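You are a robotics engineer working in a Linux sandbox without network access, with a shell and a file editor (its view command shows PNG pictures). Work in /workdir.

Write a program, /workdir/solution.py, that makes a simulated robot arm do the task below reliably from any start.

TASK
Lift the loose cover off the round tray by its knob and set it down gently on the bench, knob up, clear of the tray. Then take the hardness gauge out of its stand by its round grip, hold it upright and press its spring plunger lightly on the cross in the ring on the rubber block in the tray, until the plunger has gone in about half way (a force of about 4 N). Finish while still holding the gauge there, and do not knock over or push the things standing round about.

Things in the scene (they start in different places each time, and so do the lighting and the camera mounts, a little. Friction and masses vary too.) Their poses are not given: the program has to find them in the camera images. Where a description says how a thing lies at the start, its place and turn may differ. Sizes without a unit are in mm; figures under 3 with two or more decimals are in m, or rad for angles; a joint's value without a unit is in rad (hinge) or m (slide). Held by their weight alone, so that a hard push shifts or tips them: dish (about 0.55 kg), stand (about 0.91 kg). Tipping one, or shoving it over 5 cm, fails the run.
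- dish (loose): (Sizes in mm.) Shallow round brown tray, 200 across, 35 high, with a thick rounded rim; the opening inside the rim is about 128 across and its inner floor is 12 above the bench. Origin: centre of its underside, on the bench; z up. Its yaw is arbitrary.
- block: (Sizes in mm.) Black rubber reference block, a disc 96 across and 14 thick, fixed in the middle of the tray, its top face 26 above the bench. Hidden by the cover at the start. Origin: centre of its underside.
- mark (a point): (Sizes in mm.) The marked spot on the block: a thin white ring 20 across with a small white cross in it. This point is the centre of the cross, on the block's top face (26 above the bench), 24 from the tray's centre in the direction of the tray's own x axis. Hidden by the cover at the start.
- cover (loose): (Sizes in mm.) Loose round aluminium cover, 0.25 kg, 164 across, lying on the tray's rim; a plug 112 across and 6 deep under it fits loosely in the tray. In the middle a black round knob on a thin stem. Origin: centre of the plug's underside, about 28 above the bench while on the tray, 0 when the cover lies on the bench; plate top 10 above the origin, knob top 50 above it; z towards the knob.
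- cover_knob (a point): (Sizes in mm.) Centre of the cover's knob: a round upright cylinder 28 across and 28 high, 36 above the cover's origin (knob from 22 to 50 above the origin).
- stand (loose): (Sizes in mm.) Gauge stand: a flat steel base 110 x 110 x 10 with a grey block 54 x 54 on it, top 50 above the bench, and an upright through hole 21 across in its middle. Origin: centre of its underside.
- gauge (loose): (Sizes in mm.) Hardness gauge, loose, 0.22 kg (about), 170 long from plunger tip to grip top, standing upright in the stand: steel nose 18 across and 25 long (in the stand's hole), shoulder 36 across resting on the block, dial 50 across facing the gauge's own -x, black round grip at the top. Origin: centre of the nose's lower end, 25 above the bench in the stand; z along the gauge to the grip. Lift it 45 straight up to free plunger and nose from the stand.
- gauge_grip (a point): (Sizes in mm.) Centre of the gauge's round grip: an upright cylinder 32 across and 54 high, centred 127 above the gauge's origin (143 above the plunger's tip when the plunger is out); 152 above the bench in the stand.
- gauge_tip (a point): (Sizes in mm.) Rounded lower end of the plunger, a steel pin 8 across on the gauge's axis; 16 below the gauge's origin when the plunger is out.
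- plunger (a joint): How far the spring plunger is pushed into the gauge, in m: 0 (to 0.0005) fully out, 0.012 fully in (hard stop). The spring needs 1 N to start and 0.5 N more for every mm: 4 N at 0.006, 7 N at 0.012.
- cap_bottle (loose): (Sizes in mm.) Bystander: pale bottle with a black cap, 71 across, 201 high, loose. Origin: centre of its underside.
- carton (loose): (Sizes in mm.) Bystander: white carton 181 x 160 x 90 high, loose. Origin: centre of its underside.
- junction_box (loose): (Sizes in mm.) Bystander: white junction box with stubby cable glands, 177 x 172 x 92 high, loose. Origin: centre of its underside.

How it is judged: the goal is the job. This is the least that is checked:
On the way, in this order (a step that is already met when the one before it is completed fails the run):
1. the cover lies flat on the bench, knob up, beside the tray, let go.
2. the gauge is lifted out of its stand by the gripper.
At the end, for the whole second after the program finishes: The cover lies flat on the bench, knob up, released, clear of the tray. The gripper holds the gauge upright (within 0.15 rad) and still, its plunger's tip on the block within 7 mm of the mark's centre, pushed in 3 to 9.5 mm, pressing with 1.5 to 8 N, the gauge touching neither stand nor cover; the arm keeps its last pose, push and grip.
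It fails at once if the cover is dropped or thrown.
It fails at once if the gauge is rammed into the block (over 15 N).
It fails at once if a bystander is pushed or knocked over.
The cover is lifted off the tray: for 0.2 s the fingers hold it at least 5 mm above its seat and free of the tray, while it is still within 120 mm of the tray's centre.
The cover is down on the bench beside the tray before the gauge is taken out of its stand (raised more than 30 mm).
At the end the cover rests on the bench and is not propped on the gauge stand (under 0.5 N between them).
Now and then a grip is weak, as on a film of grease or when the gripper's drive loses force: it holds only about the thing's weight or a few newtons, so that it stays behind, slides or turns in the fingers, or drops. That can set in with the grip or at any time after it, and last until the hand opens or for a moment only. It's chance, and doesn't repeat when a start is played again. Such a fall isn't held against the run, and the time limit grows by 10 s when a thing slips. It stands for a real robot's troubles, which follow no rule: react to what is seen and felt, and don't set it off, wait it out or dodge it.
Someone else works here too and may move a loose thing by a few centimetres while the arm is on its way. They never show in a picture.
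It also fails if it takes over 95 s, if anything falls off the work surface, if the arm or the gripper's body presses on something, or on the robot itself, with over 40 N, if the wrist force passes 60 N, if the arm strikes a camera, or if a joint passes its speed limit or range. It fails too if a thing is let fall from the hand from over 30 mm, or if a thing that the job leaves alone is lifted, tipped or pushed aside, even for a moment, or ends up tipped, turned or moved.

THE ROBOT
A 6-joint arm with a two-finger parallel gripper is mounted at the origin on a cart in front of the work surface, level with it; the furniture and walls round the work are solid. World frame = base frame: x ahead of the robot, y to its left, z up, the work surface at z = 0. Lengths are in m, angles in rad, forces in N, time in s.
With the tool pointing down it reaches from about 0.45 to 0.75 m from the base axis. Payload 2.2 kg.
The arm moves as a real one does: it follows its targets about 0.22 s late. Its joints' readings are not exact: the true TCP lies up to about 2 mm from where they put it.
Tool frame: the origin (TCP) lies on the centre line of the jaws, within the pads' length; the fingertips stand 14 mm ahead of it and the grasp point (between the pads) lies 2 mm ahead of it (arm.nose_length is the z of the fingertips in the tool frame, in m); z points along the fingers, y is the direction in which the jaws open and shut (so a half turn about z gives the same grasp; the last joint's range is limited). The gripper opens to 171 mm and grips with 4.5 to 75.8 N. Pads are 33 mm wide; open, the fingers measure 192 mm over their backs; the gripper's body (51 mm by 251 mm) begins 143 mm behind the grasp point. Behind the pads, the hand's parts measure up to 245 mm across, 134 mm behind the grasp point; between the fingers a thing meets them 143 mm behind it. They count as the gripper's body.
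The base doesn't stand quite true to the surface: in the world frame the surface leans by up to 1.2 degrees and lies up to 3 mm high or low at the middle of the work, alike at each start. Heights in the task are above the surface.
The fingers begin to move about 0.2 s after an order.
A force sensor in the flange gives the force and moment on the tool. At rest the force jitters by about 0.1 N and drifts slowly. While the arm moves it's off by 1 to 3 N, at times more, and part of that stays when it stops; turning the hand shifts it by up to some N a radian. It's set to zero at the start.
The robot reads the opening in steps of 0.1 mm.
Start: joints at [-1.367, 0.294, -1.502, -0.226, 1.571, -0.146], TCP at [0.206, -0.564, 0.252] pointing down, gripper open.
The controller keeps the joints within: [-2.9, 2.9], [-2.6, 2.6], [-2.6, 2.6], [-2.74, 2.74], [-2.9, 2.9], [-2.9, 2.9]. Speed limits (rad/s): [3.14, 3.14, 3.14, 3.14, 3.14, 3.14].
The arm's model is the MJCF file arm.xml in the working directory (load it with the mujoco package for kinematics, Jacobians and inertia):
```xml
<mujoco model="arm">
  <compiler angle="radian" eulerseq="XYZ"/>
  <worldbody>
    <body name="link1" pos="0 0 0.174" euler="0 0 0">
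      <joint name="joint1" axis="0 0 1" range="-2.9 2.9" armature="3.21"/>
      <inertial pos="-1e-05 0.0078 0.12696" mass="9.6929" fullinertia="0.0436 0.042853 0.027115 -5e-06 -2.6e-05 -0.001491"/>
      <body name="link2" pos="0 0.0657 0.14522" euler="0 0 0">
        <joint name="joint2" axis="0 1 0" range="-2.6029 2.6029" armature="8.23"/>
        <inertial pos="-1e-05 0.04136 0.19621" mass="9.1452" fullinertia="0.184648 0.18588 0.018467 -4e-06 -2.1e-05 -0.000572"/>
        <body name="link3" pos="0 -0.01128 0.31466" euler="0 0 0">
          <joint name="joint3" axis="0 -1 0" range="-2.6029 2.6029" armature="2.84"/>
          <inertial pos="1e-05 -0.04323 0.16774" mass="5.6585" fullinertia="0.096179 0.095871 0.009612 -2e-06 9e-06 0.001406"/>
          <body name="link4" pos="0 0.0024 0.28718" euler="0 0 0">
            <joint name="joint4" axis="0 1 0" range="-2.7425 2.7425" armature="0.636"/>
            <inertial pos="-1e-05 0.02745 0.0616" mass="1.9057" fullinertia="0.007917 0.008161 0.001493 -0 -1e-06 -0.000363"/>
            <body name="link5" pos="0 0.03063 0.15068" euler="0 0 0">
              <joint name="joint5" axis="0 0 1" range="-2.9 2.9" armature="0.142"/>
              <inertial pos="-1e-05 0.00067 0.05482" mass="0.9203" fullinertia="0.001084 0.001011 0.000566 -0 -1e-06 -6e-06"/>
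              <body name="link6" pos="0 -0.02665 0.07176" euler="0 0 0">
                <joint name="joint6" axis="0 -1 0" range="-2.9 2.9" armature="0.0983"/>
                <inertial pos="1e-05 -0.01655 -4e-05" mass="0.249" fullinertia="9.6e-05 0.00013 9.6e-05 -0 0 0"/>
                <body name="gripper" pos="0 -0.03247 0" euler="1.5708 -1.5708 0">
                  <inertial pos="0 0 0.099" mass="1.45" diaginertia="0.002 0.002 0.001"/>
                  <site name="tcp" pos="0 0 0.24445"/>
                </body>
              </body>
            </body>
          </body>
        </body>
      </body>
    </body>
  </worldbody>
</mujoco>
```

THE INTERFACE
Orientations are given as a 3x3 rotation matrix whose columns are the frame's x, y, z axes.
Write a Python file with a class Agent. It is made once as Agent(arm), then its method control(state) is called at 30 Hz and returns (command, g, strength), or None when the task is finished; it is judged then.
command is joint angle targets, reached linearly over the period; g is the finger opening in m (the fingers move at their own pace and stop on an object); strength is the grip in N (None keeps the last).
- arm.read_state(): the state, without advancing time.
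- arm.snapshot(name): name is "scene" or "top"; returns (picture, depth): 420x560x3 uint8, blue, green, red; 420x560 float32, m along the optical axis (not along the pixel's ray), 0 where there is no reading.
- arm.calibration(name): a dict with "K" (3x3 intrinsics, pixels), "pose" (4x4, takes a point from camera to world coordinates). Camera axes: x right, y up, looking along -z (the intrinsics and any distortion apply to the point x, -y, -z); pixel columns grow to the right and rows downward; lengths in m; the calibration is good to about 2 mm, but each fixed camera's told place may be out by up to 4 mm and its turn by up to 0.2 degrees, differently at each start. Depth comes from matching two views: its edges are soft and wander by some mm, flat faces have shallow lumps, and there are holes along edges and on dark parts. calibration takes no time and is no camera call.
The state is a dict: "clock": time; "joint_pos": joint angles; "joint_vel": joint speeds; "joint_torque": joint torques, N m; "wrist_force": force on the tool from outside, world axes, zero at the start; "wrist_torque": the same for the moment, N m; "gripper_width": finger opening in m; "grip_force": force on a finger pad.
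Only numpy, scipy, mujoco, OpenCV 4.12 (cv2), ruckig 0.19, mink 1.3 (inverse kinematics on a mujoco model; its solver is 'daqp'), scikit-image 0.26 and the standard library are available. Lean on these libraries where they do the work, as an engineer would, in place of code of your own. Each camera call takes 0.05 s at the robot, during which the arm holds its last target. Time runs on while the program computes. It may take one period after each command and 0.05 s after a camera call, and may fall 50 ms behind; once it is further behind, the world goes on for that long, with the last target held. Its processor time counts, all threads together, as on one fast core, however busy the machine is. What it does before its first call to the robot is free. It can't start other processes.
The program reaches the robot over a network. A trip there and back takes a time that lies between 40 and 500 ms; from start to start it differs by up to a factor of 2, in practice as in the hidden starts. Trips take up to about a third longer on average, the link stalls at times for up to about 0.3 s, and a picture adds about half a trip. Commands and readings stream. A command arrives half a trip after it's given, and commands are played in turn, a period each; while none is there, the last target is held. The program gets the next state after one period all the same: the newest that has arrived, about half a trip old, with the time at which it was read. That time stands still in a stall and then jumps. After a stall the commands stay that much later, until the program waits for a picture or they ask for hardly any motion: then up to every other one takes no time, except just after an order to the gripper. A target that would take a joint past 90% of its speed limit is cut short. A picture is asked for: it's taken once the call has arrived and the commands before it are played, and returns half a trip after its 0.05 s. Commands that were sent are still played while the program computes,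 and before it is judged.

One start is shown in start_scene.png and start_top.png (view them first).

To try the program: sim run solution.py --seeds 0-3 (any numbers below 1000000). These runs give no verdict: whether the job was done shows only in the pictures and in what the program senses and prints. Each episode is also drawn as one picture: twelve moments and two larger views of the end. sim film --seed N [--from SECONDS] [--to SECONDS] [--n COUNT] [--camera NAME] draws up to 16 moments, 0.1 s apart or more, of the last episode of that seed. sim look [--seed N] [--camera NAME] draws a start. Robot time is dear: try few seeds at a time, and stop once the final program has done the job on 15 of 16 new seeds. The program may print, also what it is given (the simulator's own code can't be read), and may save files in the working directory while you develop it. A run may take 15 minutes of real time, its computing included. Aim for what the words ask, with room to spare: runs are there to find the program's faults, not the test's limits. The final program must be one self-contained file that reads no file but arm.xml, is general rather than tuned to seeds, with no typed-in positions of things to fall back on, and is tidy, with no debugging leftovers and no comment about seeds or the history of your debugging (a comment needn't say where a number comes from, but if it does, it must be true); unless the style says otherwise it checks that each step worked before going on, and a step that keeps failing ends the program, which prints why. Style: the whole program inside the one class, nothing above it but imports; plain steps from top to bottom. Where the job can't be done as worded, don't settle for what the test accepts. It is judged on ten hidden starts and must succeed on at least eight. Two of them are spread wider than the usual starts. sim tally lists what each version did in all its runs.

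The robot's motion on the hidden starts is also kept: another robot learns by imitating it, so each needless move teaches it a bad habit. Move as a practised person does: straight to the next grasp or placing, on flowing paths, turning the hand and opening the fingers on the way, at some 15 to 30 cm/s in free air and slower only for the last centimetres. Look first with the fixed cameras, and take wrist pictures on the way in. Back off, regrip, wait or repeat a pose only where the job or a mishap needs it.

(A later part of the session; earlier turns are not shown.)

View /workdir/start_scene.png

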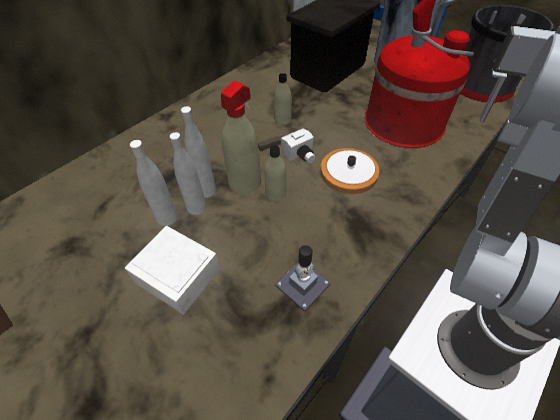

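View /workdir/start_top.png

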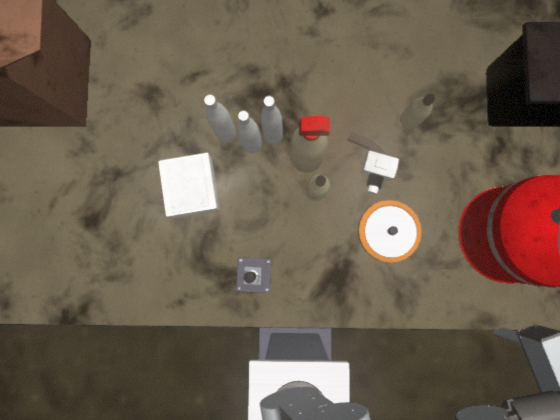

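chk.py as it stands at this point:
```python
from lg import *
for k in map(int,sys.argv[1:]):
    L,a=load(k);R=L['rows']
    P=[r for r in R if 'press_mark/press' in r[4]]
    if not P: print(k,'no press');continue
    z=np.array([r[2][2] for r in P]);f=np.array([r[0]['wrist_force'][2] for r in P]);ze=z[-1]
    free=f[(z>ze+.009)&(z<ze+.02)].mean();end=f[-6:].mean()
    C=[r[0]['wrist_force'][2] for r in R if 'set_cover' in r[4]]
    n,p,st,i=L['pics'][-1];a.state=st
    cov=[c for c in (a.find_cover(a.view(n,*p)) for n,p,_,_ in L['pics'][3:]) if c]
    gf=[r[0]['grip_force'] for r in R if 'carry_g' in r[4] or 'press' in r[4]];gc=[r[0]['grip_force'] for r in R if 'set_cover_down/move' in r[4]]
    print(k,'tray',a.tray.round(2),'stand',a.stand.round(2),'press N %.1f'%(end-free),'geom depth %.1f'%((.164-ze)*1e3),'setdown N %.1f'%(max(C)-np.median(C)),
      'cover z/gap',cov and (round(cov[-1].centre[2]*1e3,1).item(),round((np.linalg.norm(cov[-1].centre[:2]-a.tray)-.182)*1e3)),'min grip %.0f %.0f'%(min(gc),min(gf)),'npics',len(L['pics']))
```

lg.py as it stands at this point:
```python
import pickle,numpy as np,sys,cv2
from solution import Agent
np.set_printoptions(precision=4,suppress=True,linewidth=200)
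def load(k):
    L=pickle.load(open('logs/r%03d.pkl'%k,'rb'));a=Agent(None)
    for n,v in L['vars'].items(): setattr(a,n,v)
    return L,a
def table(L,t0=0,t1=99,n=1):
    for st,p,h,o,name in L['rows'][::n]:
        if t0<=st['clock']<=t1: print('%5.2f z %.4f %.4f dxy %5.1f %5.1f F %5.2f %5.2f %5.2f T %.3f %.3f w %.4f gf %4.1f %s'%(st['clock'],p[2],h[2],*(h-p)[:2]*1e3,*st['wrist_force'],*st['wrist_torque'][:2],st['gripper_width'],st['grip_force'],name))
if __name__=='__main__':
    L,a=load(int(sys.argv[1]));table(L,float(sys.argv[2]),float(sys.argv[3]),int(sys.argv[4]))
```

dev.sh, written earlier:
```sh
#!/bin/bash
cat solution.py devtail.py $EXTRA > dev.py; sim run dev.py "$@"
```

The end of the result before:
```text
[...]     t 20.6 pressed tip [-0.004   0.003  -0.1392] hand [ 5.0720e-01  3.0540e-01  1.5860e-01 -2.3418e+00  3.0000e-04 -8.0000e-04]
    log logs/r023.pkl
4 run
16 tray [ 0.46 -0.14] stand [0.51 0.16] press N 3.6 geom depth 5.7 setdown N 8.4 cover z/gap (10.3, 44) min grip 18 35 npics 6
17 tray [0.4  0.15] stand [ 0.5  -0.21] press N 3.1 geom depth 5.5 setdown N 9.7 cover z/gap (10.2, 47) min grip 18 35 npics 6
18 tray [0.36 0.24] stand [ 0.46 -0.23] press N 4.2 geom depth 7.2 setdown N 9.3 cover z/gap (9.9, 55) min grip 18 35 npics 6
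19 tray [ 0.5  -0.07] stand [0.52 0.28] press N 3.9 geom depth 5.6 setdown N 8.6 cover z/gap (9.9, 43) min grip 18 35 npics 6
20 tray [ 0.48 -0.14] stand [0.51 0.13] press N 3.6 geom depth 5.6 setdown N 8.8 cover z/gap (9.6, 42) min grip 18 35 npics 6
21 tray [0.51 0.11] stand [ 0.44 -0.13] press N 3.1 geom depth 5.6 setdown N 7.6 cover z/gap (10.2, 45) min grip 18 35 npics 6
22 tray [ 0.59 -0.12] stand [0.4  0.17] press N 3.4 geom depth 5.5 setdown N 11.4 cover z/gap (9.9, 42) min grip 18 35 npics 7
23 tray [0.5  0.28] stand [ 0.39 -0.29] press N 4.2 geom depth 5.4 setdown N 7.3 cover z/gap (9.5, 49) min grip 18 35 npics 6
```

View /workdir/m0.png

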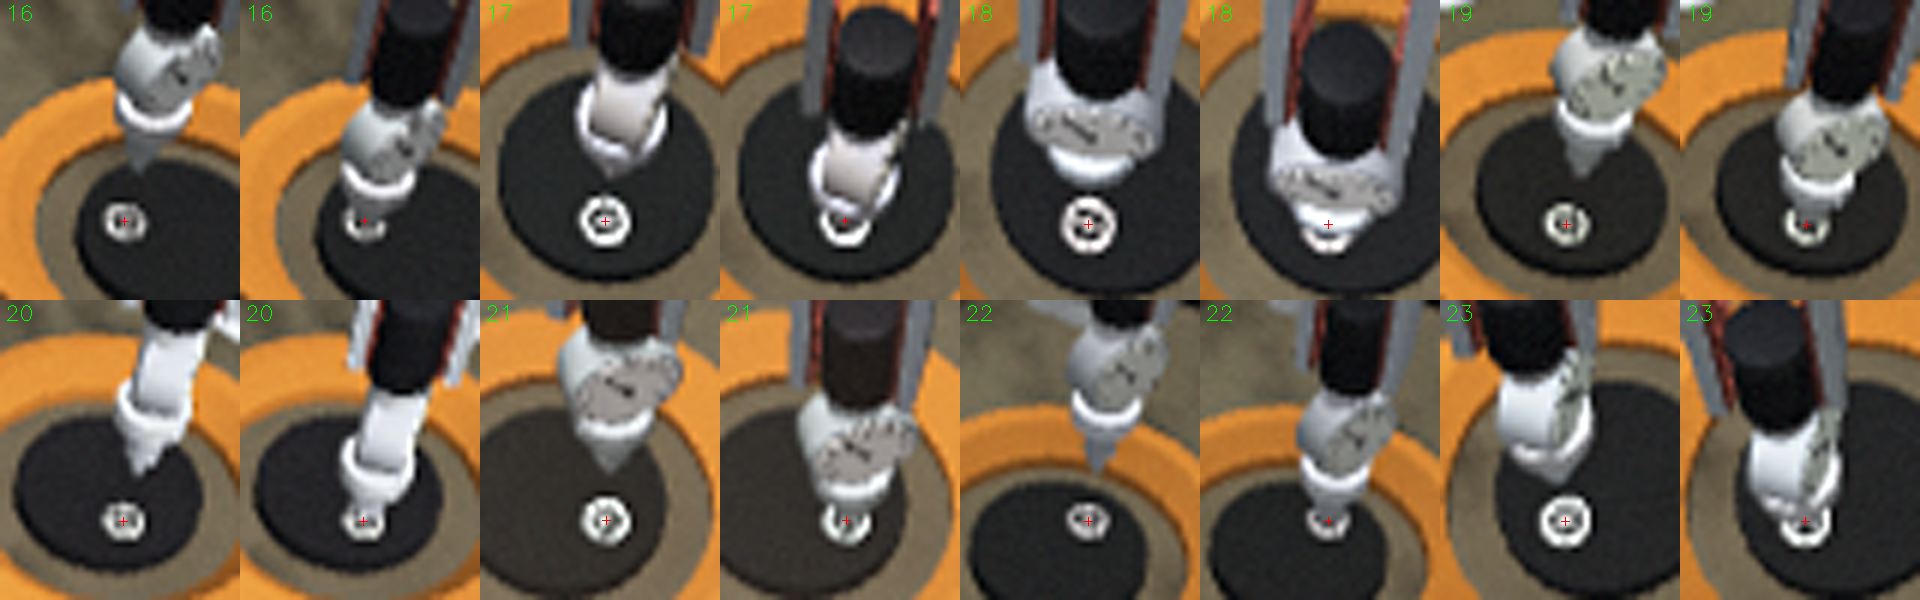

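```bash
cd /workdir; ./dev.sh --seeds 5100-5107 | grep -v drawn; python chk.py $(seq 24 31); python plot.py $(seq 24 31)
```

View /workdir/m0.png

View /workdir/m1.png

```text
seed 5100: ran (29.92 s, 0.37 s of it while the program computed)
  peaks (forces smoothed over 0.04 s; joint_speed as a share of its limit): {'wrist_N': 4.99, 'joint_speed': 0.18}
  printed:
    t 3.1 update cover [-0.1  0.1  0.1] gauge [-0.2 -0.7  0. ] mark False
    Mishap: the load slipped out of the fingers
    t 6.9 update cover [ 1.9  1.6 -0.4] gauge [-0.4  0.7  0. ] mark False
    t 8.0 update cover [-0.1  0.3  0.3] gauge [0.5 0.1 0. ] mark False
    Mishap: the load slipped out of the fingers
    t 11.5 update cover [-0.7  1.9  0.2] gauge [-0.5 -0.8  0. ] mark False
    t 12.6 update cover [ 0.1  0.  -0.1] gauge [0.2 1.  0. ] mark False
    t 20.9 update cover [ 2.6  0.9 -0. ] gauge [-0.3 -0.3  0. ] mark True
    t 25.4 press mark [ 0.5508 -0.0933] tip [-0.001  0.002 -0.138] (0.035,)
    t 28.4 pressed tip [-0.001  0.002 -0.139] hand [ 5.5210e-01 -9.5400e-02  1.5850e-01 -2.4158e+00 -3.0000e-04 -8.0000e-04]
    log logs/r029.pkl
seed 5101: ran (20.71 s, 0.26 s of it while the program computed)
  peaks (forces smoothed over 0.04 s; joint_speed as a share of its limit): {'wrist_N': 6.65, 'joint_speed': 0.35}
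  printed:
    t 3.8 update cover [-0.1  0.1 -0.2] gauge None mark False
    t 11.5 update cover [ 1.6  0.9 -0.1] gauge [-1.   0.1  0. ] mark True
    t 16.2 press mark [0.4718 0.1341] tip [-0.     0.003 -0.138] (0.035,)
    t 19.2 pressed tip [-0.     0.003 -0.138] hand [ 4.7210e-01  1.3110e-01  1.5840e-01 -2.6417e+00  1.0000e-04 -8.0000e-04]
    log logs/r024.pkl
seed 5102: ran (22.28 s, 0.37 s of it while the program computed)
  peaks (forces smoothed over 0.04 s; joint_speed as a share of its limit): {'wrist_N': 13.66, 'joint_speed': 0.22}
  printed:
    t 4.0 update cover [ 0.1 -0.1 -0.1] gauge None mark False
    t 12.7 update cover [ 1.7  0.9 -0.1] gauge [ 0.2 -1.   0. ] mark True
    t 17.6 press mark [0.5646 0.2076] tip [-0.     0.002 -0.138] (0.035,)
    t 20.6 pressed tip [-0.     0.002 -0.138] hand [ 5.6490e-01  2.0570e-01  1.5840e-01 -2.4918e+00  3.0000e-04 -9.0000e-04]
    log logs/r025.pkl
seed 5103: ran (27.28 s, 0.32 s of it while the program computed)
  peaks (forces smoothed over 0.04 s; joint_speed as a share of its limit): {'wrist_N': 11.42, 'joint_speed': 0.21}
  printed:
    t 3.7 update cover [-0.1  0.   0.1] gauge None mark False
    Mishap: the load slipped out of the fingers
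    t 7.3 update cover [-2.2 -1.   0.4] gauge None mark False
    t 8.5 update cover [-0.3  0.4 -0.2] gauge None mark False
    t 17.2 update cover [ 1.1 -0.8 -0.1] gauge [-1.2 -0.2  0. ] mark True
    t 21.9 press mark [0.4971 0.0788] tip [-0.002  0.003 -0.138] (0.035,)
    t 25.7 pressed tip [-0.002   0.003  -0.1405] hand [ 4.9890e-01  7.5900e-02  1.5960e-01 -2.6418e+00  2.0000e-04  7.0000e-04]
    log logs/r026.pkl
seed 5104: ran (22.32 s, 0.25 s of it while the program computed)
  peaks (forces smoothed over 0.04 s; joint_speed as a share of its limit): {'wrist_N': 9.88, 'joint_speed': 0.22}
  printed:
    t 4.1 update cover [-0.1  0.   0.2] gauge None mark False
    t 12.2 update cover [ 2.7 -1.  -0.3] gauge [ 1.2 -1.1  0. ] mark True
    t 17.8 press mark [0.5268 0.2763] tip [-0.002  0.004 -0.138] (0.035,)
    t 20.8 pressed tip [-0.002   0.004  -0.1384] hand [ 5.2900e-01  2.7240e-01  1.5830e-01 -2.3418e+00  3.0000e-04 -7.0000e-04]
    log logs/r027.pkl
seed 5105: ran (20.19 s, 0.26 s of it while the program computed)
  peaks (forces smoothed over 0.04 s; joint_speed as a share of its limit): {'wrist_N': 4.52, 'joint_speed': 0.35}
  printed:
    t 3.0 update cover [-0.1  0.2  0.1] gauge [ 1.3 -1.1  0. ] mark False
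    t 11.3 update cover [-0.1 -1.6 -0.7] gauge [-0.3  0.5  0. ] mark True
    t 15.8 press mark [ 0.4409 -0.0828] tip [-0.002  0.001 -0.138] (0.035,)
    t 18.7 pressed tip [-0.002   0.001  -0.1379] hand [ 4.4310e-01 -8.3900e-02  1.5830e-01 -2.4917e+00 -2.0000e-04 -7.0000e-04]
    log logs/r028.pkl
seed 5106: ran (21.79 s, 0.27 s of it while the program computed)
  peaks (forces smoothed over 0.04 s; joint_speed as a share of its limit): {'wrist_N': 7.42, 'joint_speed': 0.32}
  printed:
    t 4.3 update cover [ 0.  -0.1  0.1] gauge None mark False
    t 12.3 update cover [3.8 2.1 0.3] gauge [0.7 0.8 0. ] mark True
    t 17.3 press mark [0.4574 0.2259] tip [ 0.001  0.003 -0.138] (0.035,)
    t 20.3 pressed tip [ 0.001   0.003  -0.1382] hand [ 4.5670e-01  2.2300e-01  1.5830e-01 -2.4918e+00  2.0000e-04 -8.0000e-04]
    log logs/r030.pkl
seed 5107: ran (19.72 s, 0.18 s of it while the program computed)
  peaks (forces smoothed over 0.04 s; joint_speed as a share of its limit): {'wrist_N': 7.83, 'joint_speed': 0.29}
  printed:
    t 2.5 update cover [ 0.2 -0.5 -0.7] gauge [-0.5  0.3  0. ] mark False
    t 10.3 update cover [2.  0.4 0.1] gauge [-0.2 -0.1  0. ] mark False
    t 15.3 press mark [ 0.4825 -0.2028] tip [-0.    -0.001 -0.138] (0.035,)
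    t 18.2 pressed tip [-0.    -0.001 -0.138] hand [ 4.8270e-01 -2.0200e-01  1.5840e-01 -2.4918e+00 -5.0000e-04 -7.0000e-04]
    log logs/r031.pkl
8 run
24 tray [0.48 0.15] stand [ 0.38 -0.23] press N 3.5 geom depth 5.6 setdown N 9.9 cover z/gap (9.6, 43) min grip 18 35 npics 6
25 tray [0.55 0.19] stand [ 0.42 -0.08] press N 3.6 geom depth 5.6 setdown N 15.7 cover z/gap (9.8, 41) min grip 18 35 npics 6
26 tray [0.52 0.08] stand [ 0.46 -0.26] press N 4.0 geom depth 4.4 setdown N 14.0 cover z/gap (9.8, 40) min grip 0 35 npics 8
27 tray [0.52 0.25] stand [ 0.36 -0.3 ] press N 4.1 geom depth 5.6 setdown N 12.3 cover z/gap (9.3, 48) min grip 18 35 npics 6
28 tray [ 0.46 -0.09] stand [0.57 0.12] press N 3.9 geom depth 5.6 setdown N 6.5 cover z/gap (9.3, 43) min grip 18 35 npics 6
29 tray [ 0.55 -0.12] stand [0.57 0.16] press N 3.9 geom depth 5.4 setdown N 7.2 cover z/gap (9.7, 49) min grip 0 35 npics 10
30 tray [0.46 0.2 ] stand [ 0.48 -0.19] press N 4.1 geom depth 5.6 setdown N 9.0 cover z/gap (10.3, 57) min grip 18 35 npics 6
31 tray [ 0.47 -0.22] stand [0.5  0.21] press N 3.5 geom depth 5.6 setdown N 9.9 cover z/gap (10.2, 42) min grip 18 35 npics 7
```

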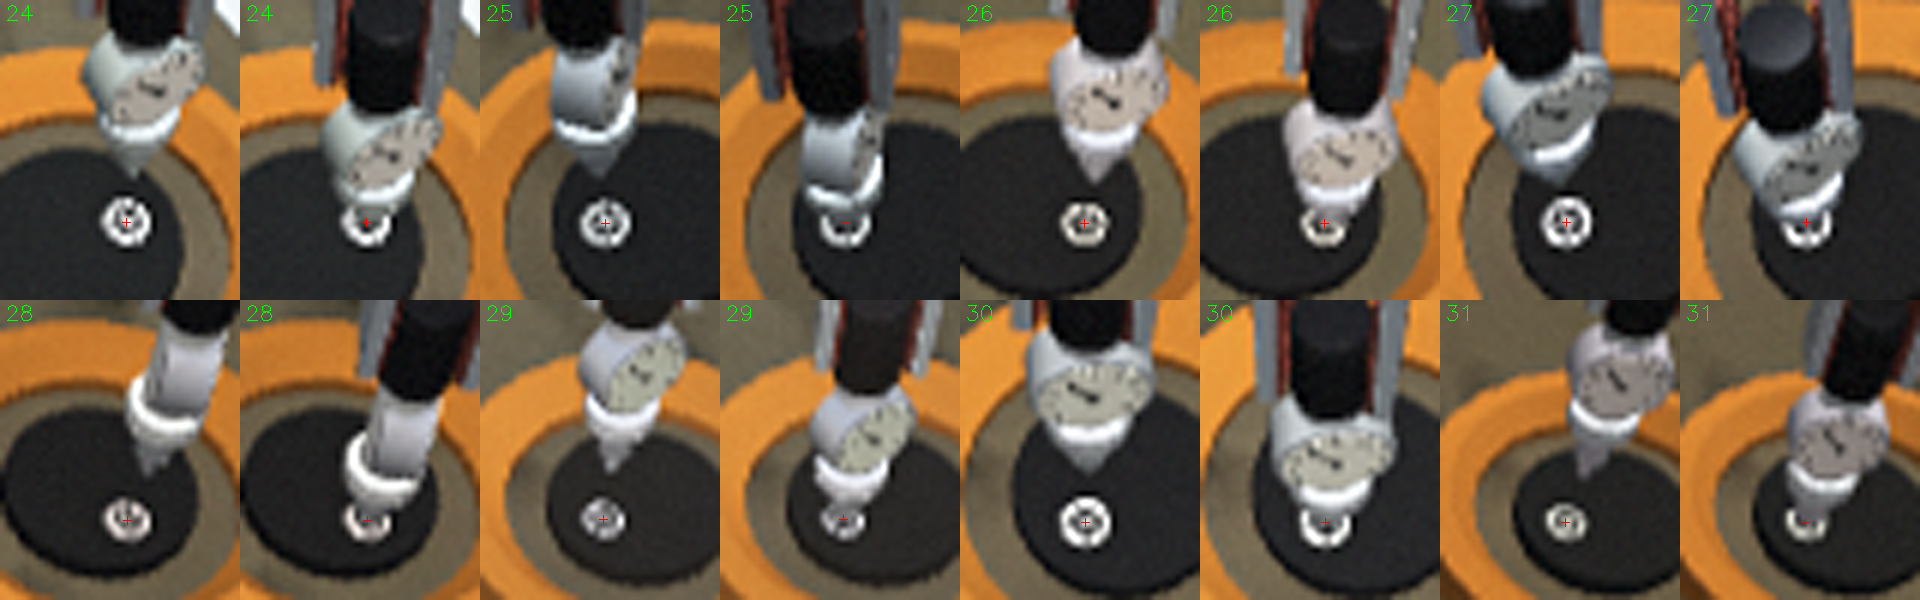

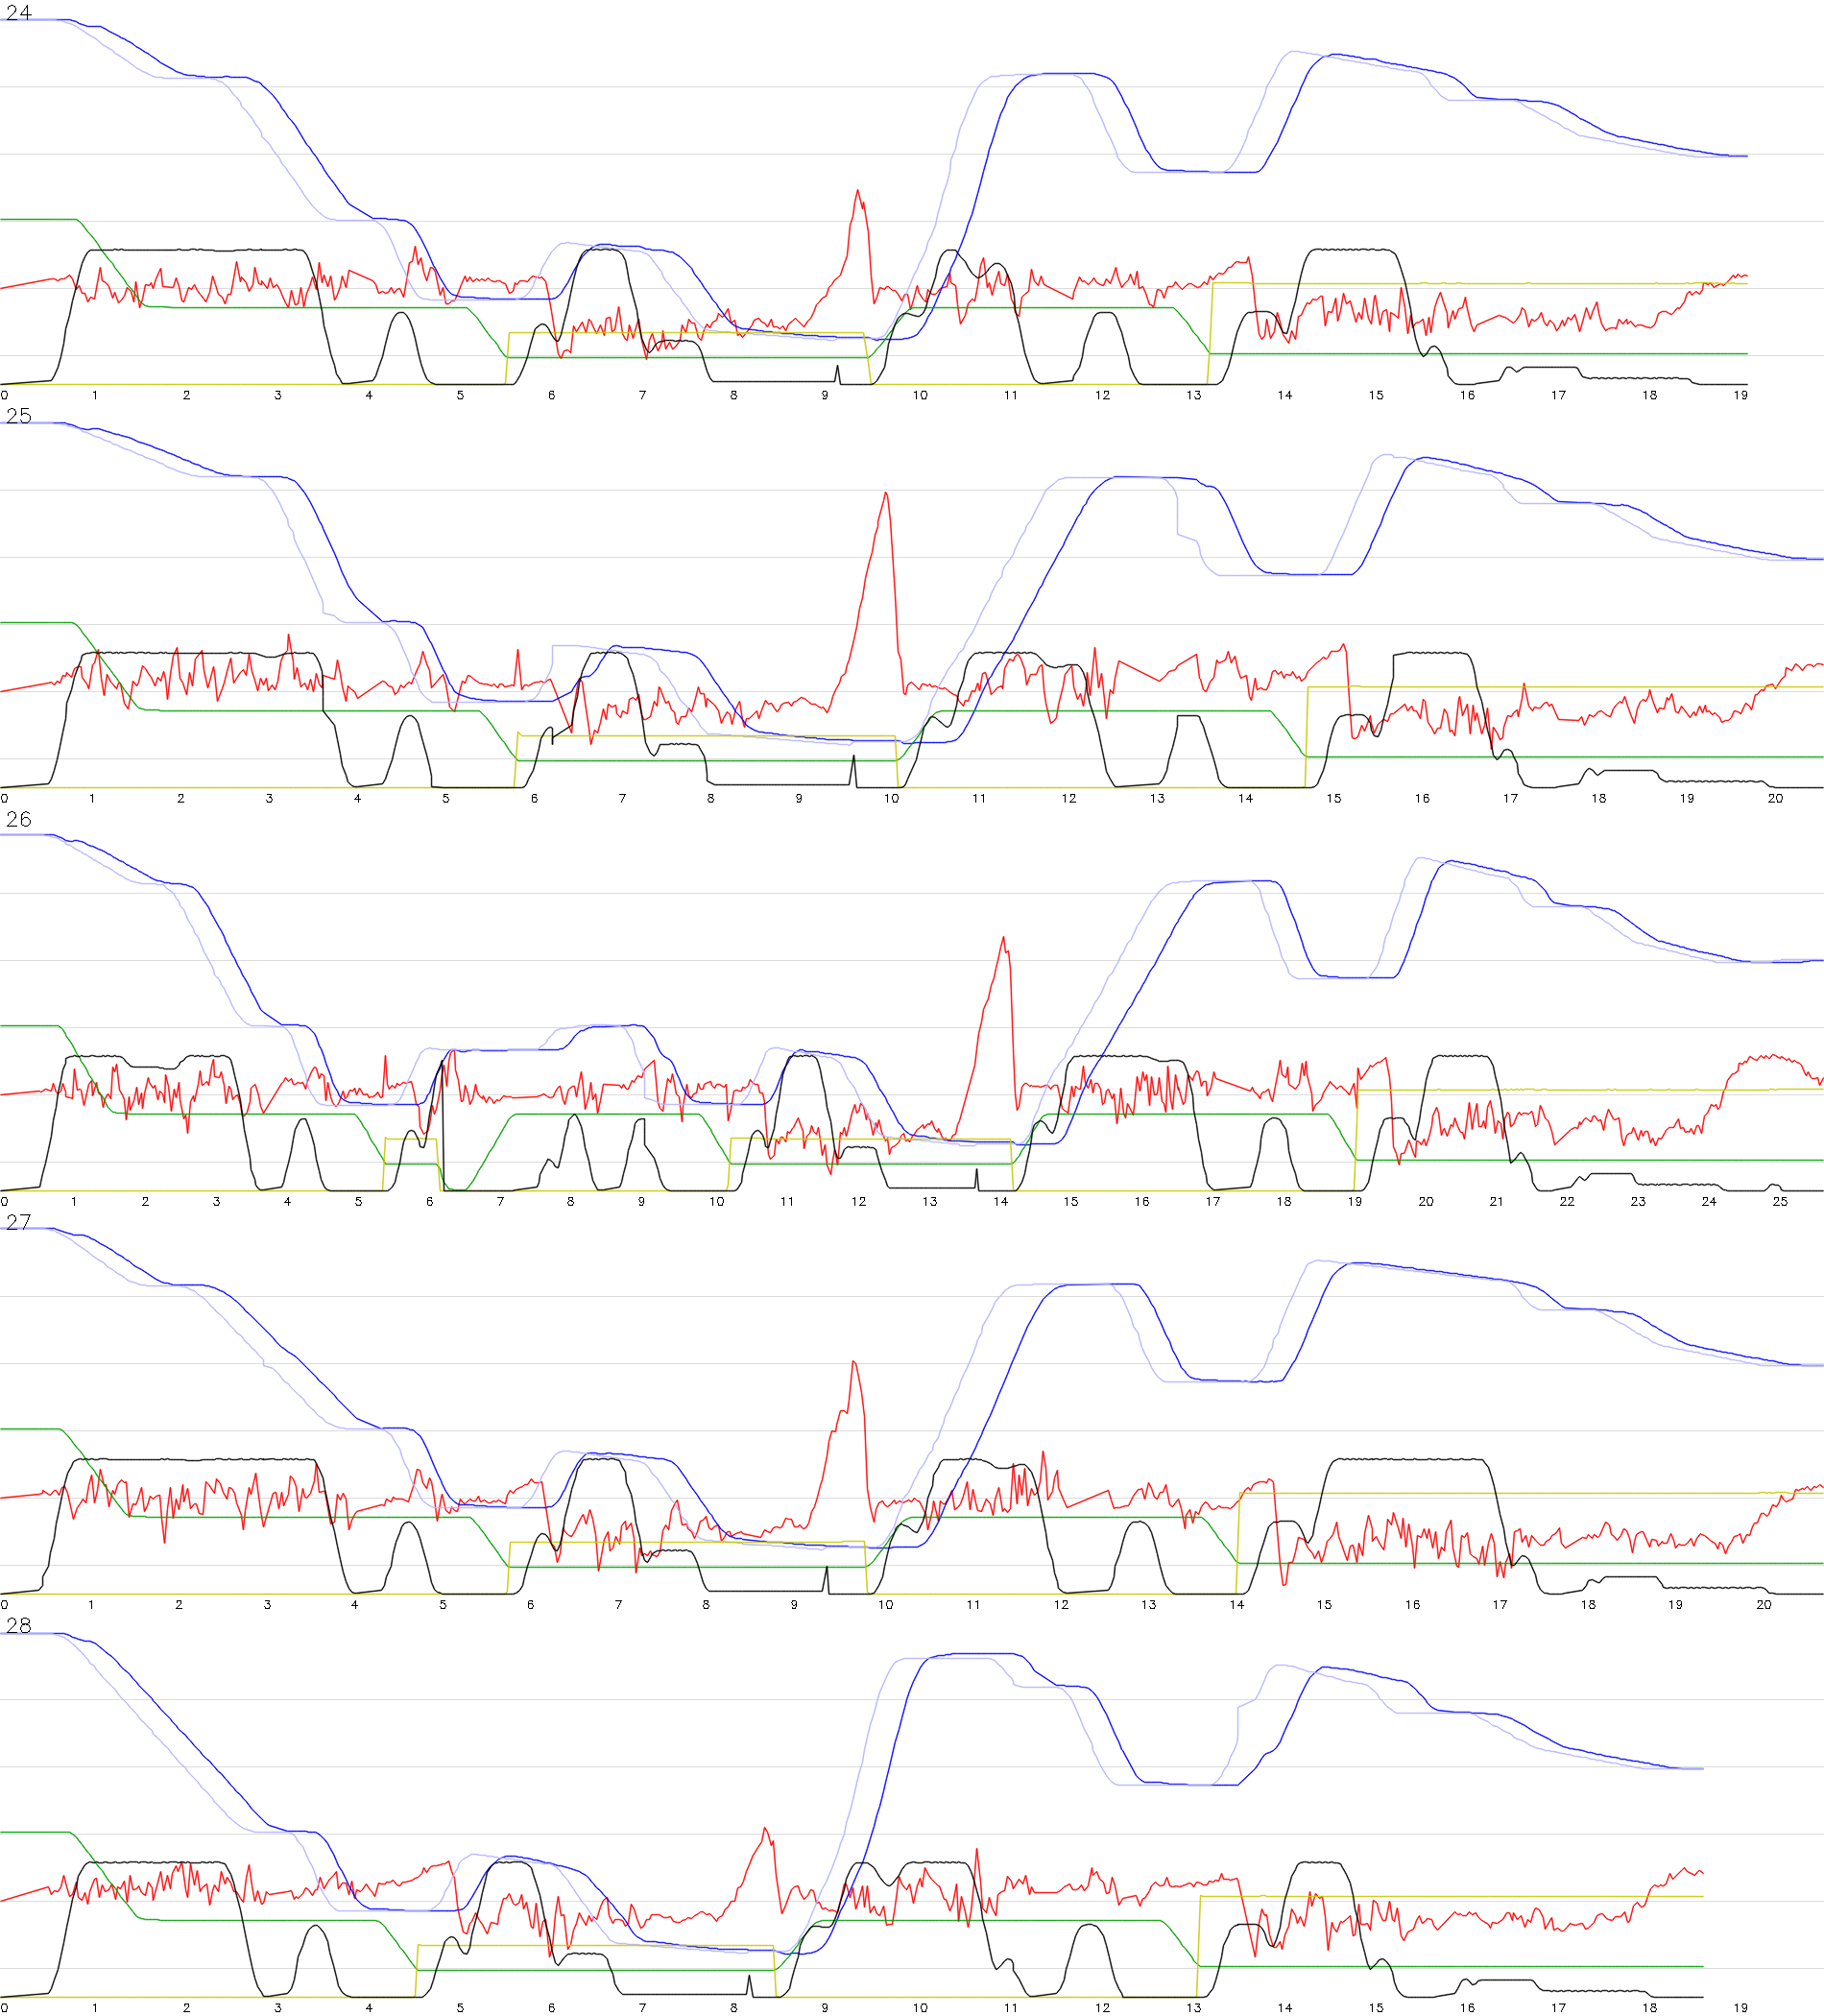

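```bash
cd /workdir; python lg.py 29 4.4 6.0 2 | cut -c1-125; echo; python lg.py 29 9.2 10.6 2| cut -c1-125; echo; python lg.py 29 13.8 15.2 2| cut -c1-125; echo;  python lg.py 26 5.3 6.3 2| cut -c1-125; sim tally | tail -12
```

```text
 4.43 z 0.0594 0.0612 dxy  -0.2  -0.1 F -0.27  0.52  0.88 T -0.036 -0.012 w 0.0800 gf  0.0 grasp_cover/check_hold/hold
 4.51 z 0.0594 0.0610 dxy   0.5  -0.3 F -0.26 -0.56  1.08 T -0.008 -0.030 w 0.0796 gf  0.0 grasp_cover/check_hold/hold
 4.57 z 0.0594 0.0609 dxy   0.6  -0.3 F -0.62 -0.45  1.22 T -0.016 -0.022 w 0.0749 gf  0.0 grasp_cover/check_hold/hold
 4.64 z 0.0594 0.0605 dxy   0.6  -0.2 F -0.13 -0.09  0.93 T -0.004 -0.013 w 0.0662 gf  0.0 grasp_cover/check_hold/hold
 4.71 z 0.0594 0.0602 dxy   0.4  -0.2 F -0.40 -0.52  0.85 T -0.004 -0.008 w 0.0579 gf  0.0 grasp_cover/check_hold/hold
 4.78 z 0.0594 0.0600 dxy   0.3  -0.1 F -0.27 -0.46  0.51 T -0.005 -0.010 w 0.0495 gf  0.0 grasp_cover/check_hold/hold
 4.83 z 0.0594 0.0599 dxy   0.3  -0.1 F -0.54 -0.57  0.80 T 0.001 -0.009 w 0.0421 gf  0.0 grasp_cover/check_hold/hold
 4.90 z 0.0594 0.0597 dxy   0.2  -0.1 F -0.14 -0.36  0.62 T -0.006 0.018 w 0.0337 gf  0.2 grasp_cover/check_hold/hold
 4.97 z 0.0594 0.0596 dxy  -0.0  -0.5 F -0.26 -0.70  0.80 T -0.127 0.077 w 0.0277 gf 17.9 grasp_cover/check_hold/hold
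 5.04 z 0.0594 0.0596 dxy   0.1  -0.2 F -0.47 -0.92  1.45 T -0.194 0.103 w 0.0277 gf 17.9 set_cover_down/move
 5.10 z 0.0602 0.0596 dxy   0.1  -0.2 F -0.82 -1.32  1.74 T -0.205 0.091 w 0.0277 gf 17.9 set_cover_down/move
 5.17 z 0.0632 0.0596 dxy   0.1  -0.1 F -0.65 -0.80  1.95 T -0.139 0.127 w 0.0278 gf 11.0 set_cover_down/move
 5.23 z 0.0693 0.0596 dxy   0.1  -0.1 F -0.44 -1.02  1.99 T -0.182 0.089 w 0.0278 gf 10.1 set_cover_down/move
 5.30 z 0.0772 0.0596 dxy   0.1  -0.2 F -0.49 -1.26  2.05 T -0.182 0.104 w 0.0278 gf 10.0 set_cover_down/move
 5.36 z 0.0855 0.0595 dxy   0.2  -0.1 F -0.57 -1.16  2.31 T -0.200 0.072 w 0.0278 gf 10.0 set_cover_down/move
 5.36 z 0.0926 0.0595 dxy   1.0   0.8 F -0.57 -1.16  2.31 T -0.200 0.072 w 0.0278 gf 10.0 set_cover_down/move
 5.49 z 0.0972 0.0607 dxy   1.7   4.7 F -0.21 -0.16 -1.42 T 0.014 -0.084 w 0.0278 gf 10.0 set_cover_down/move
 5.57 z 0.0987 0.0659 dxy   7.0   9.9 F -2.64 -1.02 -1.22 T -0.127 0.204 w 0.0277 gf 10.0 set_cover_down/move
 5.64 z 0.0986 0.0730 dxy  17.1  16.9 F -2.15 -2.05  0.09 T -0.372 0.185 w 0.0276 gf 10.0 set_cover_down/move
 5.70 z 0.0981 0.0772 dxy  27.8  27.8 F -1.57 -1.14 -1.67 T -0.344 0.183 w 0.0274 gf 10.0 set_cover_down/move
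 5.78 z 0.0975 0.0834 dxy  40.0  40.8 F  2.31  3.11  1.00 T 0.345 -0.122 w 0.0227 gf  0.2 set_cover_down/move
 5.83 z 0.0972 0.0895 dxy  46.7  46.2 F -0.18  1.05  1.33 T 0.184 -0.119 w 0.0085 gf  0.0 take_stock/release/hold
 5.91 z 0.0972 0.0955 dxy  44.8  42.3 F  1.03  1.99  1.79 T 0.027 -0.075 w 0.0018 gf  0.0 take_stock/release/hold
 5.97 z 0.0972 0.0980 dxy  40.8  37.8 F  0.60  1.20  2.77 T 0.044 -0.136 w 0.0005 gf  0.0 take_stock/release/hold

 9.26 z 0.0592 0.0608 dxy   0.5  -0.2 F -0.08 -0.22  0.42 T -0.009 -0.005 w 0.0790 gf  0.0 grasp_cover/check_hold/hold
 9.32 z 0.0592 0.0606 dxy   0.6  -0.2 F -0.27 -0.09  0.48 T -0.004 -0.012 w 0.0731 gf  0.0 grasp_cover/check_hold/hold
 9.38 z 0.0592 0.0603 dxy   0.5  -0.2 F -0.99 -0.43  0.30 T 0.001 -0.015 w 0.0662 gf  0.0 grasp_cover/check_hold/hold
 9.45 z 0.0592 0.0601 dxy   0.4  -0.1 F -0.52  0.16  0.46 T -0.013 -0.013 w 0.0579 gf  0.0 grasp_cover/check_hold/hold
 9.53 z 0.0592 0.0598 dxy   0.3  -0.1 F -0.50 -0.14  0.49 T -0.005 -0.010 w 0.0485 gf  0.0 grasp_cover/check_hold/hold
 9.59 z 0.0592 0.0597 dxy   0.3  -0.1 F -0.13 -0.28  0.60 T -0.003 -0.004 w 0.0400 gf  0.0 grasp_cover/check_hold/hold
 9.64 z 0.0592 0.0596 dxy   0.1  -0.2 F -0.30  1.91  1.46 T -0.054 0.369 w 0.0337 gf  1.7 grasp_cover/check_hold/hold
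 9.72 z 0.0592 0.0595 dxy  -0.1  -1.0 F -0.15 -0.73  0.53 T -0.168 0.071 w 0.0277 gf 17.9 grasp_cover/check_hold/hold
 9.78 z 0.0593 0.0595 dxy  -0.1  -0.7 F -0.93 -0.25  0.96 T -0.293 0.111 w 0.0277 gf 17.9 set_cover_down/move
 9.86 z 0.0601 0.0595 dxy  -0.1  -0.7 F -0.91 -0.87  1.59 T -0.253 0.117 w 0.0277 gf 17.9 set_cover_down/move
 9.92 z 0.0631 0.0595 dxy  -0.0  -0.6 F -1.14 -0.78  1.73 T -0.059 0.204 w 0.0277 gf 16.0 set_cover_down/move
 9.98 z 0.0691 0.0594 dxy  -0.1  -0.6 F -1.15 -1.06  1.64 T -0.119 0.176 w 0.0277 gf 15.4 set_cover_down/move
10.06 z 0.0770 0.0594 dxy  -0.1  -0.6 F -1.04 -0.88  2.03 T -0.094 0.174 w 0.0277 gf 15.4 set_cover_down/move
10.11 z 0.0853 0.0594 dxy  -0.0  -0.6 F -1.09 -0.92  1.94 T -0.130 0.167 w 0.0277 gf 15.4 set_cover_down/move
10.18 z 0.0925 0.0597 dxy   0.3   0.7 F  0.71 -1.90 -0.00 T -0.235 -0.294 w 0.0277 gf 15.4 set_cover_down/move
10.26 z 0.0970 0.0613 dxy   1.3   4.6 F -0.55  0.15 -1.92 T 0.000 0.012 w 0.0277 gf 15.4 set_cover_down/move
10.31 z 0.0986 0.0647 dxy   6.3  10.0 F -1.61  0.34 -1.86 T -0.025 0.093 w 0.0277 gf 15.4 set_cover_down/move
10.35 z 0.0985 0.0691 dxy  15.1  17.7 F -1.29 -1.14 -1.51 T -0.194 0.204 w 0.0276 gf 15.4 set_cover_down/move
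10.46 z 0.0980 0.0825 dxy  27.8  27.9 F -0.78 -0.04  0.33 T 0.107 -0.074 w 0.0259 gf 13.5 set_cover_down/move
10.50 z 0.0977 0.0872 dxy  34.1  33.4 F -0.36 -0.00  1.24 T -0.068 -0.021 w 0.0153 gf  0.0 take_stock/release/hold
10.59 z 0.0977 0.0948 dxy  32.2  30.2 F  0.99 -1.33  0.49 T 0.043 -0.068 w 0.0023 gf  0.0 take_stock/release/hold

13.83 z 0.0594 0.0609 dxy   0.1  -0.1 F  0.17 -0.09  0.92 T -0.025 -0.009 w 0.0800 gf  0.0 grasp_cover/check_hold/hold
13.89 z 0.0594 0.0608 dxy   0.5  -0.2 F  0.43 -0.21  0.79 T -0.019 0.003 w 0.0785 gf  0.0 grasp_cover/check_hold/hold
13.97 z 0.0594 0.0605 dxy   0.5  -0.2 F  0.51 -0.17  0.66 T -0.010 0.031 w 0.0702 gf  0.0 grasp_cover/check_hold/hold
14.04 z 0.0594 0.0602 dxy   0.4  -0.1 F  0.82 -0.27  0.86 T -0.009 0.025 w 0.0621 gf  0.0 grasp_cover/check_hold/hold
14.11 z 0.0594 0.0600 dxy   0.3  -0.1 F  0.29 -0.22  1.16 T -0.014 0.019 w 0.0538 gf  0.0 grasp_cover/check_hold/hold
14.17 z 0.0594 0.0599 dxy   0.3  -0.1 F  0.12 -0.05  1.02 T -0.019 0.011 w 0.0464 gf  0.0 grasp_cover/check_hold/hold
14.24 z 0.0594 0.0597 dxy   0.2  -0.0 F  0.53  0.02  0.95 T -0.019 0.004 w 0.0368 gf  0.0 grasp_cover/check_hold/hold
14.31 z 0.0594 0.0596 dxy  -0.4  -1.2 F -2.39 -1.92  1.36 T -0.609 0.504 w 0.0284 gf  1.2 grasp_cover/check_hold/hold
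14.36 z 0.0594 0.0596 dxy  -0.2  -0.9 F -0.71 -1.19  0.39 T -0.355 0.195 w 0.0277 gf 17.9 grasp_cover/check_hold/hold
14.44 z 0.0596 0.0596 dxy  -0.1  -0.7 F -1.26 -0.60  1.56 T -0.162 0.354 w 0.0277 gf 17.9 set_cover_down/move
14.49 z 0.0613 0.0595 dxy  -0.1  -0.7 F -1.24 -1.11  1.23 T -0.337 0.358 w 0.0277 gf 17.9 set_cover_down/move
14.57 z 0.0659 0.0595 dxy  -0.1  -0.7 F -1.76 -0.93  1.78 T -0.301 0.470 w 0.0277 gf 17.9 set_cover_down/move
14.63 z 0.0731 0.0596 dxy  -0.0  -0.6 F -1.49 -1.03  1.85 T -0.413 0.406 w 0.0277 gf 17.9 set_cover_down/move
14.70 z 0.0813 0.0596 dxy  -0.0  -0.6 F -1.46 -1.52  1.71 T -0.458 0.384 w 0.0277 gf 17.9 set_cover_down/move
14.78 z 0.0893 0.0596 dxy   0.1   0.0 F  0.50 -1.93  0.36 T -0.507 -0.057 w 0.0277 gf 17.9 set_cover_down/move
14.84 z 0.0953 0.0602 dxy   0.5   3.2 F  0.08 -0.58 -2.72 T -0.021 -0.075 w 0.0277 gf 17.9 set_cover_down/move
14.91 z 0.0982 0.0627 dxy   2.8   8.0 F -1.96  1.27 -3.91 T 0.014 0.132 w 0.0277 gf 17.9 set_cover_down/move
14.95 z 0.0988 0.0666 dxy   9.8  14.4 F -0.77  0.09 -4.67 T -0.047 0.093 w 0.0277 gf 17.9 set_cover_down/move
15.04 z 0.0984 0.0784 dxy  21.8  23.5 F  0.08  1.71 -1.75 T 0.025 -0.113 w 0.0277 gf 17.9 set_cover_down/move
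15.09 z 0.0978 0.0843 dxy  33.8  34.7 F -0.51  0.31 -1.72 T 0.031 -0.084 w 0.0277 gf 17.9 set_cover_down/move
15.17 z 0.0973 0.0912 dxy  45.3  45.8 F -0.46  0.22 -1.13 T 0.156 -0.042 w 0.0277 gf 17.9 set_cover_down/move

 5.33 z 0.0593 0.0598 dxy   0.3   0.1 F -0.37  0.10  0.16 T 0.003 0.020 w 0.0411 gf  0.0 grasp_cover/check_hold/hold
 5.39 z 0.0593 0.0596 dxy   0.2   0.0 F -0.41 -0.01 -0.19 T -0.011 0.023 w 0.0337 gf  0.0 grasp_cover/check_hold/hold
 5.47 z 0.0593 0.0597 dxy   0.3   0.3 F  0.38  0.49  0.76 T 0.131 -0.205 w 0.0276 gf 18.0 grasp_cover/check_hold/hold
 5.53 z 0.0596 0.0597 dxy   0.3   0.3 F -0.23  0.63  0.69 T 0.204 -0.128 w 0.0276 gf 18.0 set_cover_down/move
 5.60 z 0.0613 0.0597 dxy   0.3   0.3 F  0.11  0.51  0.79 T 0.163 -0.088 w 0.0276 gf 18.0 set_cover_down/move
 5.67 z 0.0659 0.0597 dxy   0.4   0.3 F -0.00  0.58  0.83 T 0.208 -0.153 w 0.0276 gf 18.0 set_cover_down/move
 5.74 z 0.0730 0.0597 dxy   0.4   0.3 F  0.00  0.93  0.80 T 0.239 -0.194 w 0.0276 gf 18.0 set_cover_down/move
 5.80 z 0.0813 0.0597 dxy   0.4   0.3 F  0.08  0.88  0.94 T 0.250 -0.210 w 0.0276 gf 18.0 set_cover_down/move
 5.88 z 0.0892 0.0597 dxy   0.3  -0.1 F  2.31  0.68 -0.65 T 0.281 -0.630 w 0.0276 gf 18.0 set_cover_down/move
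 5.93 z 0.0953 0.0600 dxy   0.1  -2.1 F  0.69  0.33 -2.38 T 0.160 -0.349 w 0.0276 gf 18.0 set_cover_down/move
 6.01 z 0.0982 0.0632 dxy   2.1  -6.4 F -0.85  0.33 -2.84 T 0.049 0.045 w 0.0276 gf 18.0 set_cover_down/move
 6.06 z 0.0987 0.0680 dxy   8.8 -13.8 F -1.38 -0.09 -2.22 T -0.107 0.252 w 0.0276 gf 18.0 set_cover_down/move
 6.13 z 0.0983 0.0769 dxy  18.9 -24.1 F -0.72 -0.86 -1.43 T -0.154 0.240 w 0.0272 gf 18.0 set_cover_down/move
 6.21 z 0.0977 0.0851 dxy  29.6 -37.0 F -1.93 -4.67  0.36 T -0.719 0.210 w 0.0222 gf  0.0 set_cover_down/move
 6.27 z 0.0974 0.0912 dxy  35.5 -41.6 F  1.80 -1.97  2.19 T -0.099 -0.093 w 0.0082 gf  0.0 take_stock/release/hold
version 1, cap.py: 6 runs, on seeds 0-1,4-7; peak wrist force 0 N, highest fall 0 mm, largest shift of a thing to be left alone 0 mm
version 2, dev.py: 2 runs, on seeds 1,5; peak wrist force 10 N, highest fall 0 mm, largest shift of a thing to be left alone 0 mm
version 3, dev.py: 4 runs, on seeds 0-3; peak wrist force 19 N, highest fall 0 mm, largest shift of a thing to be left alone 0 mm
version 4, dev.py: 3 runs, on seeds 4-6; peak wrist force 19 N, highest fall 80 mm, largest shift of a thing to be left alone 0 mm
version 5, dev.py: 4 runs, on seeds 4-5,8-9; peak wrist force 9 N, highest fall 72 mm, largest shift of a thing to be left alone 0 mm
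version 6, dev.py: 1 runs, on seeds 10; peak wrist force 5 N, highest fall 0 mm, largest shift of a thing to be left alone 0 mm
version 7, dev.py: 2 runs, on seeds 11-12; peak wrist force 10 N, highest fall 19 mm, largest shift of a thing to be left alone 0 mm
version 8, dev.py: 16 runs, on seeds 100-107,5100-5107; peak wrist force 14 N, highest fall 0 mm, largest shift of a thing to be left alone 0 mm
The program as it stands hasn't run.
```

```bash
cd /workdir; python - <<'E'
import re,ast
s=open('solution.py').read();t=ast.parse(s)
print([type(n).__name__ for n in t.body], len(s.splitlines()), max(map(len,s.splitlines())))
names=set(re.findall(r'def (\w+)',s))|set(re.findall(r'\b[A-Z][A-Z_]{2,}\b',s))
print('used once:',[n for n in names if len(re.findall(r'\b'+n+r'\b',s))<2])
E
grep -nE "print|seed|open\(" solution.py; sim run solution.py --seeds 77001-77003 --film; sim tally | tail -2
```

```text
['ImportFrom', 'Import', 'Import', 'Import', 'Import', 'Import', 'ImportFrom', 'ImportFrom', 'ImportFrom', 'ImportFrom', 'ImportFrom', 'ClassDef'] 777 122
used once: ['WARP_INVERSE_MAP', 'TM_CCORR', 'MORPH_GRADIENT', '__init__', 'INTER_LINEAR']
67:            print("Stopped:", reason)
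89:                print("Mishap:", reason)
204:                print("The gauge is not upright on the mark; aiming again.")
seed 77001: ran (19.7 s, 0.17 s of it while the program computed)
  peaks (forces smoothed over 0.04 s; joint_speed as a share of its limit): {'wrist_N': 12.59, 'joint_speed': 0.3}
seed 77002: ran (19.31 s, 0.15 s of it while the program computed)
  peaks (forces smoothed over 0.04 s; joint_speed as a share of its limit): {'wrist_N': 5.68, 'joint_speed': 0.24}
seed 77003: ran (19.79 s, 0.16 s of it while the program computed)
  peaks (forces smoothed over 0.04 s; joint_speed as a share of its limit): {'wrist_N': 11.54, 'joint_speed': 0.21}
seed 77001 drawn, picture: /workdir/pics/film_41_77001.png
seed 77002 drawn, picture: /workdir/pics/film_41_77002.png
seed 77003 drawn, picture: /workdir/pics/film_41_77003.png
3 run
version 8, dev.py: 16 runs, on seeds 100-107,5100-5107; peak wrist force 14 N, highest fall 0 mm, largest shift of a thing to be left alone 0 mm
version 9, solution.py as it stands: 3 runs, on seeds 77001-77003; peak wrist force 13 N, highest fall 0 mm, largest shift of a thing to be left alone 0 mm
```

```bash
cd /workdir; python -c "
import cv2,numpy as np
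cv2.imwrite('m2.png',np.vstack([cv2.imread('pics/film_41_%d.png'%k)[675:] for k in (77001,77002,77003)]))"
```

View /workdir/m2.png

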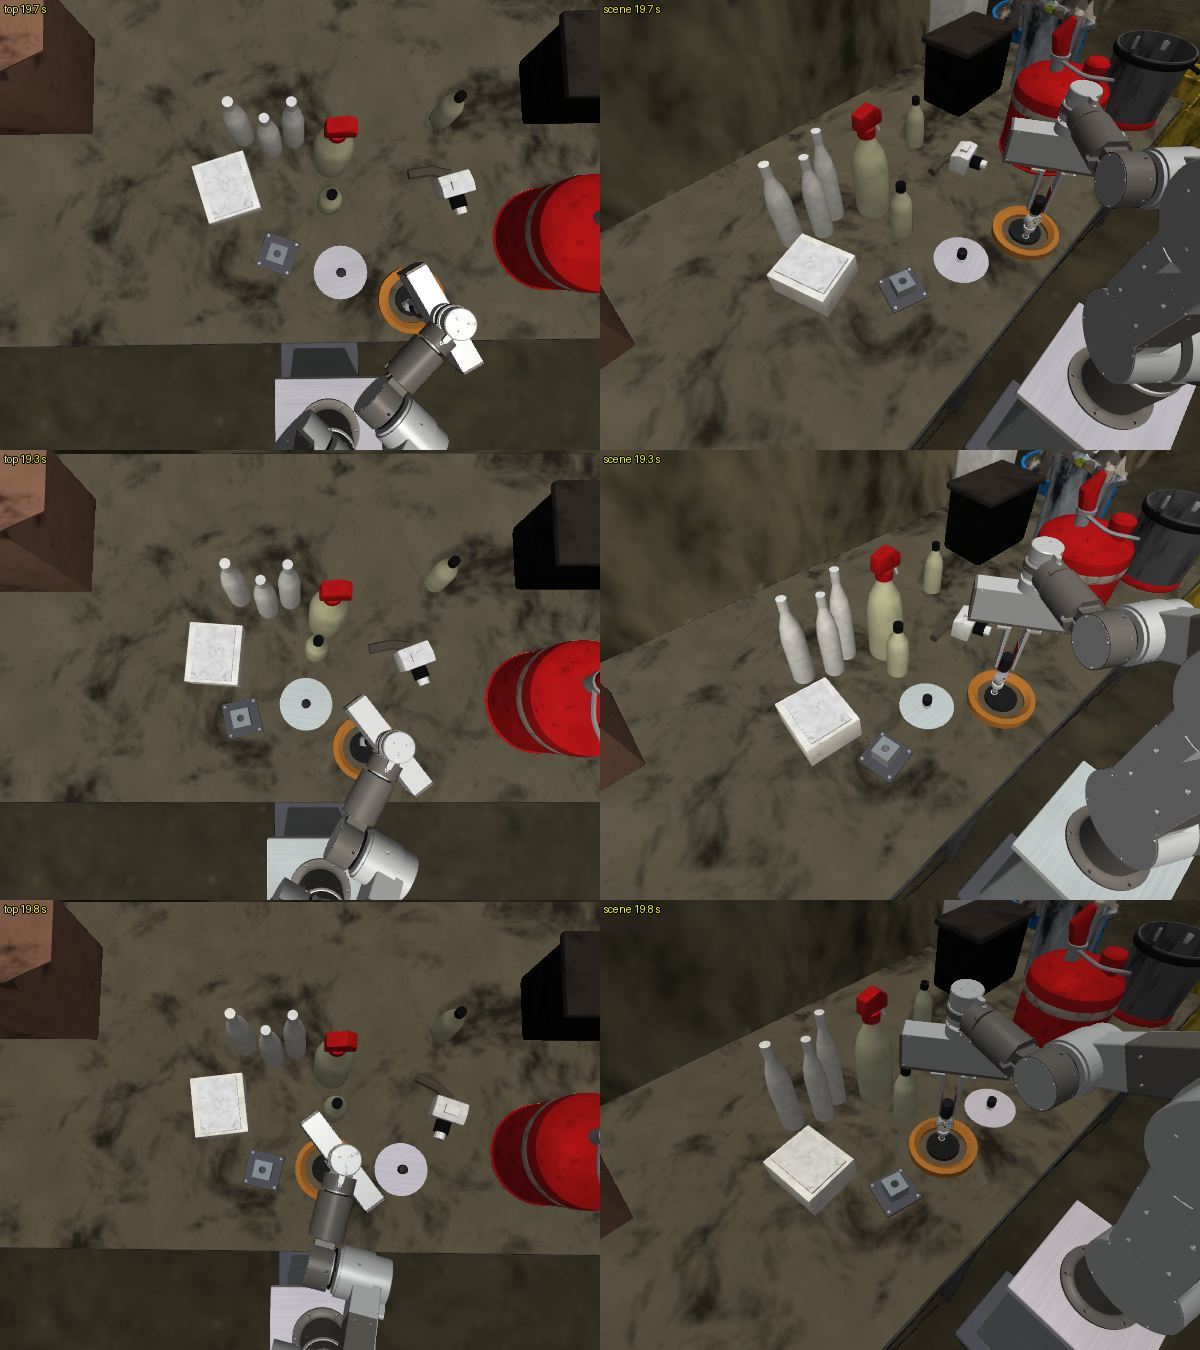

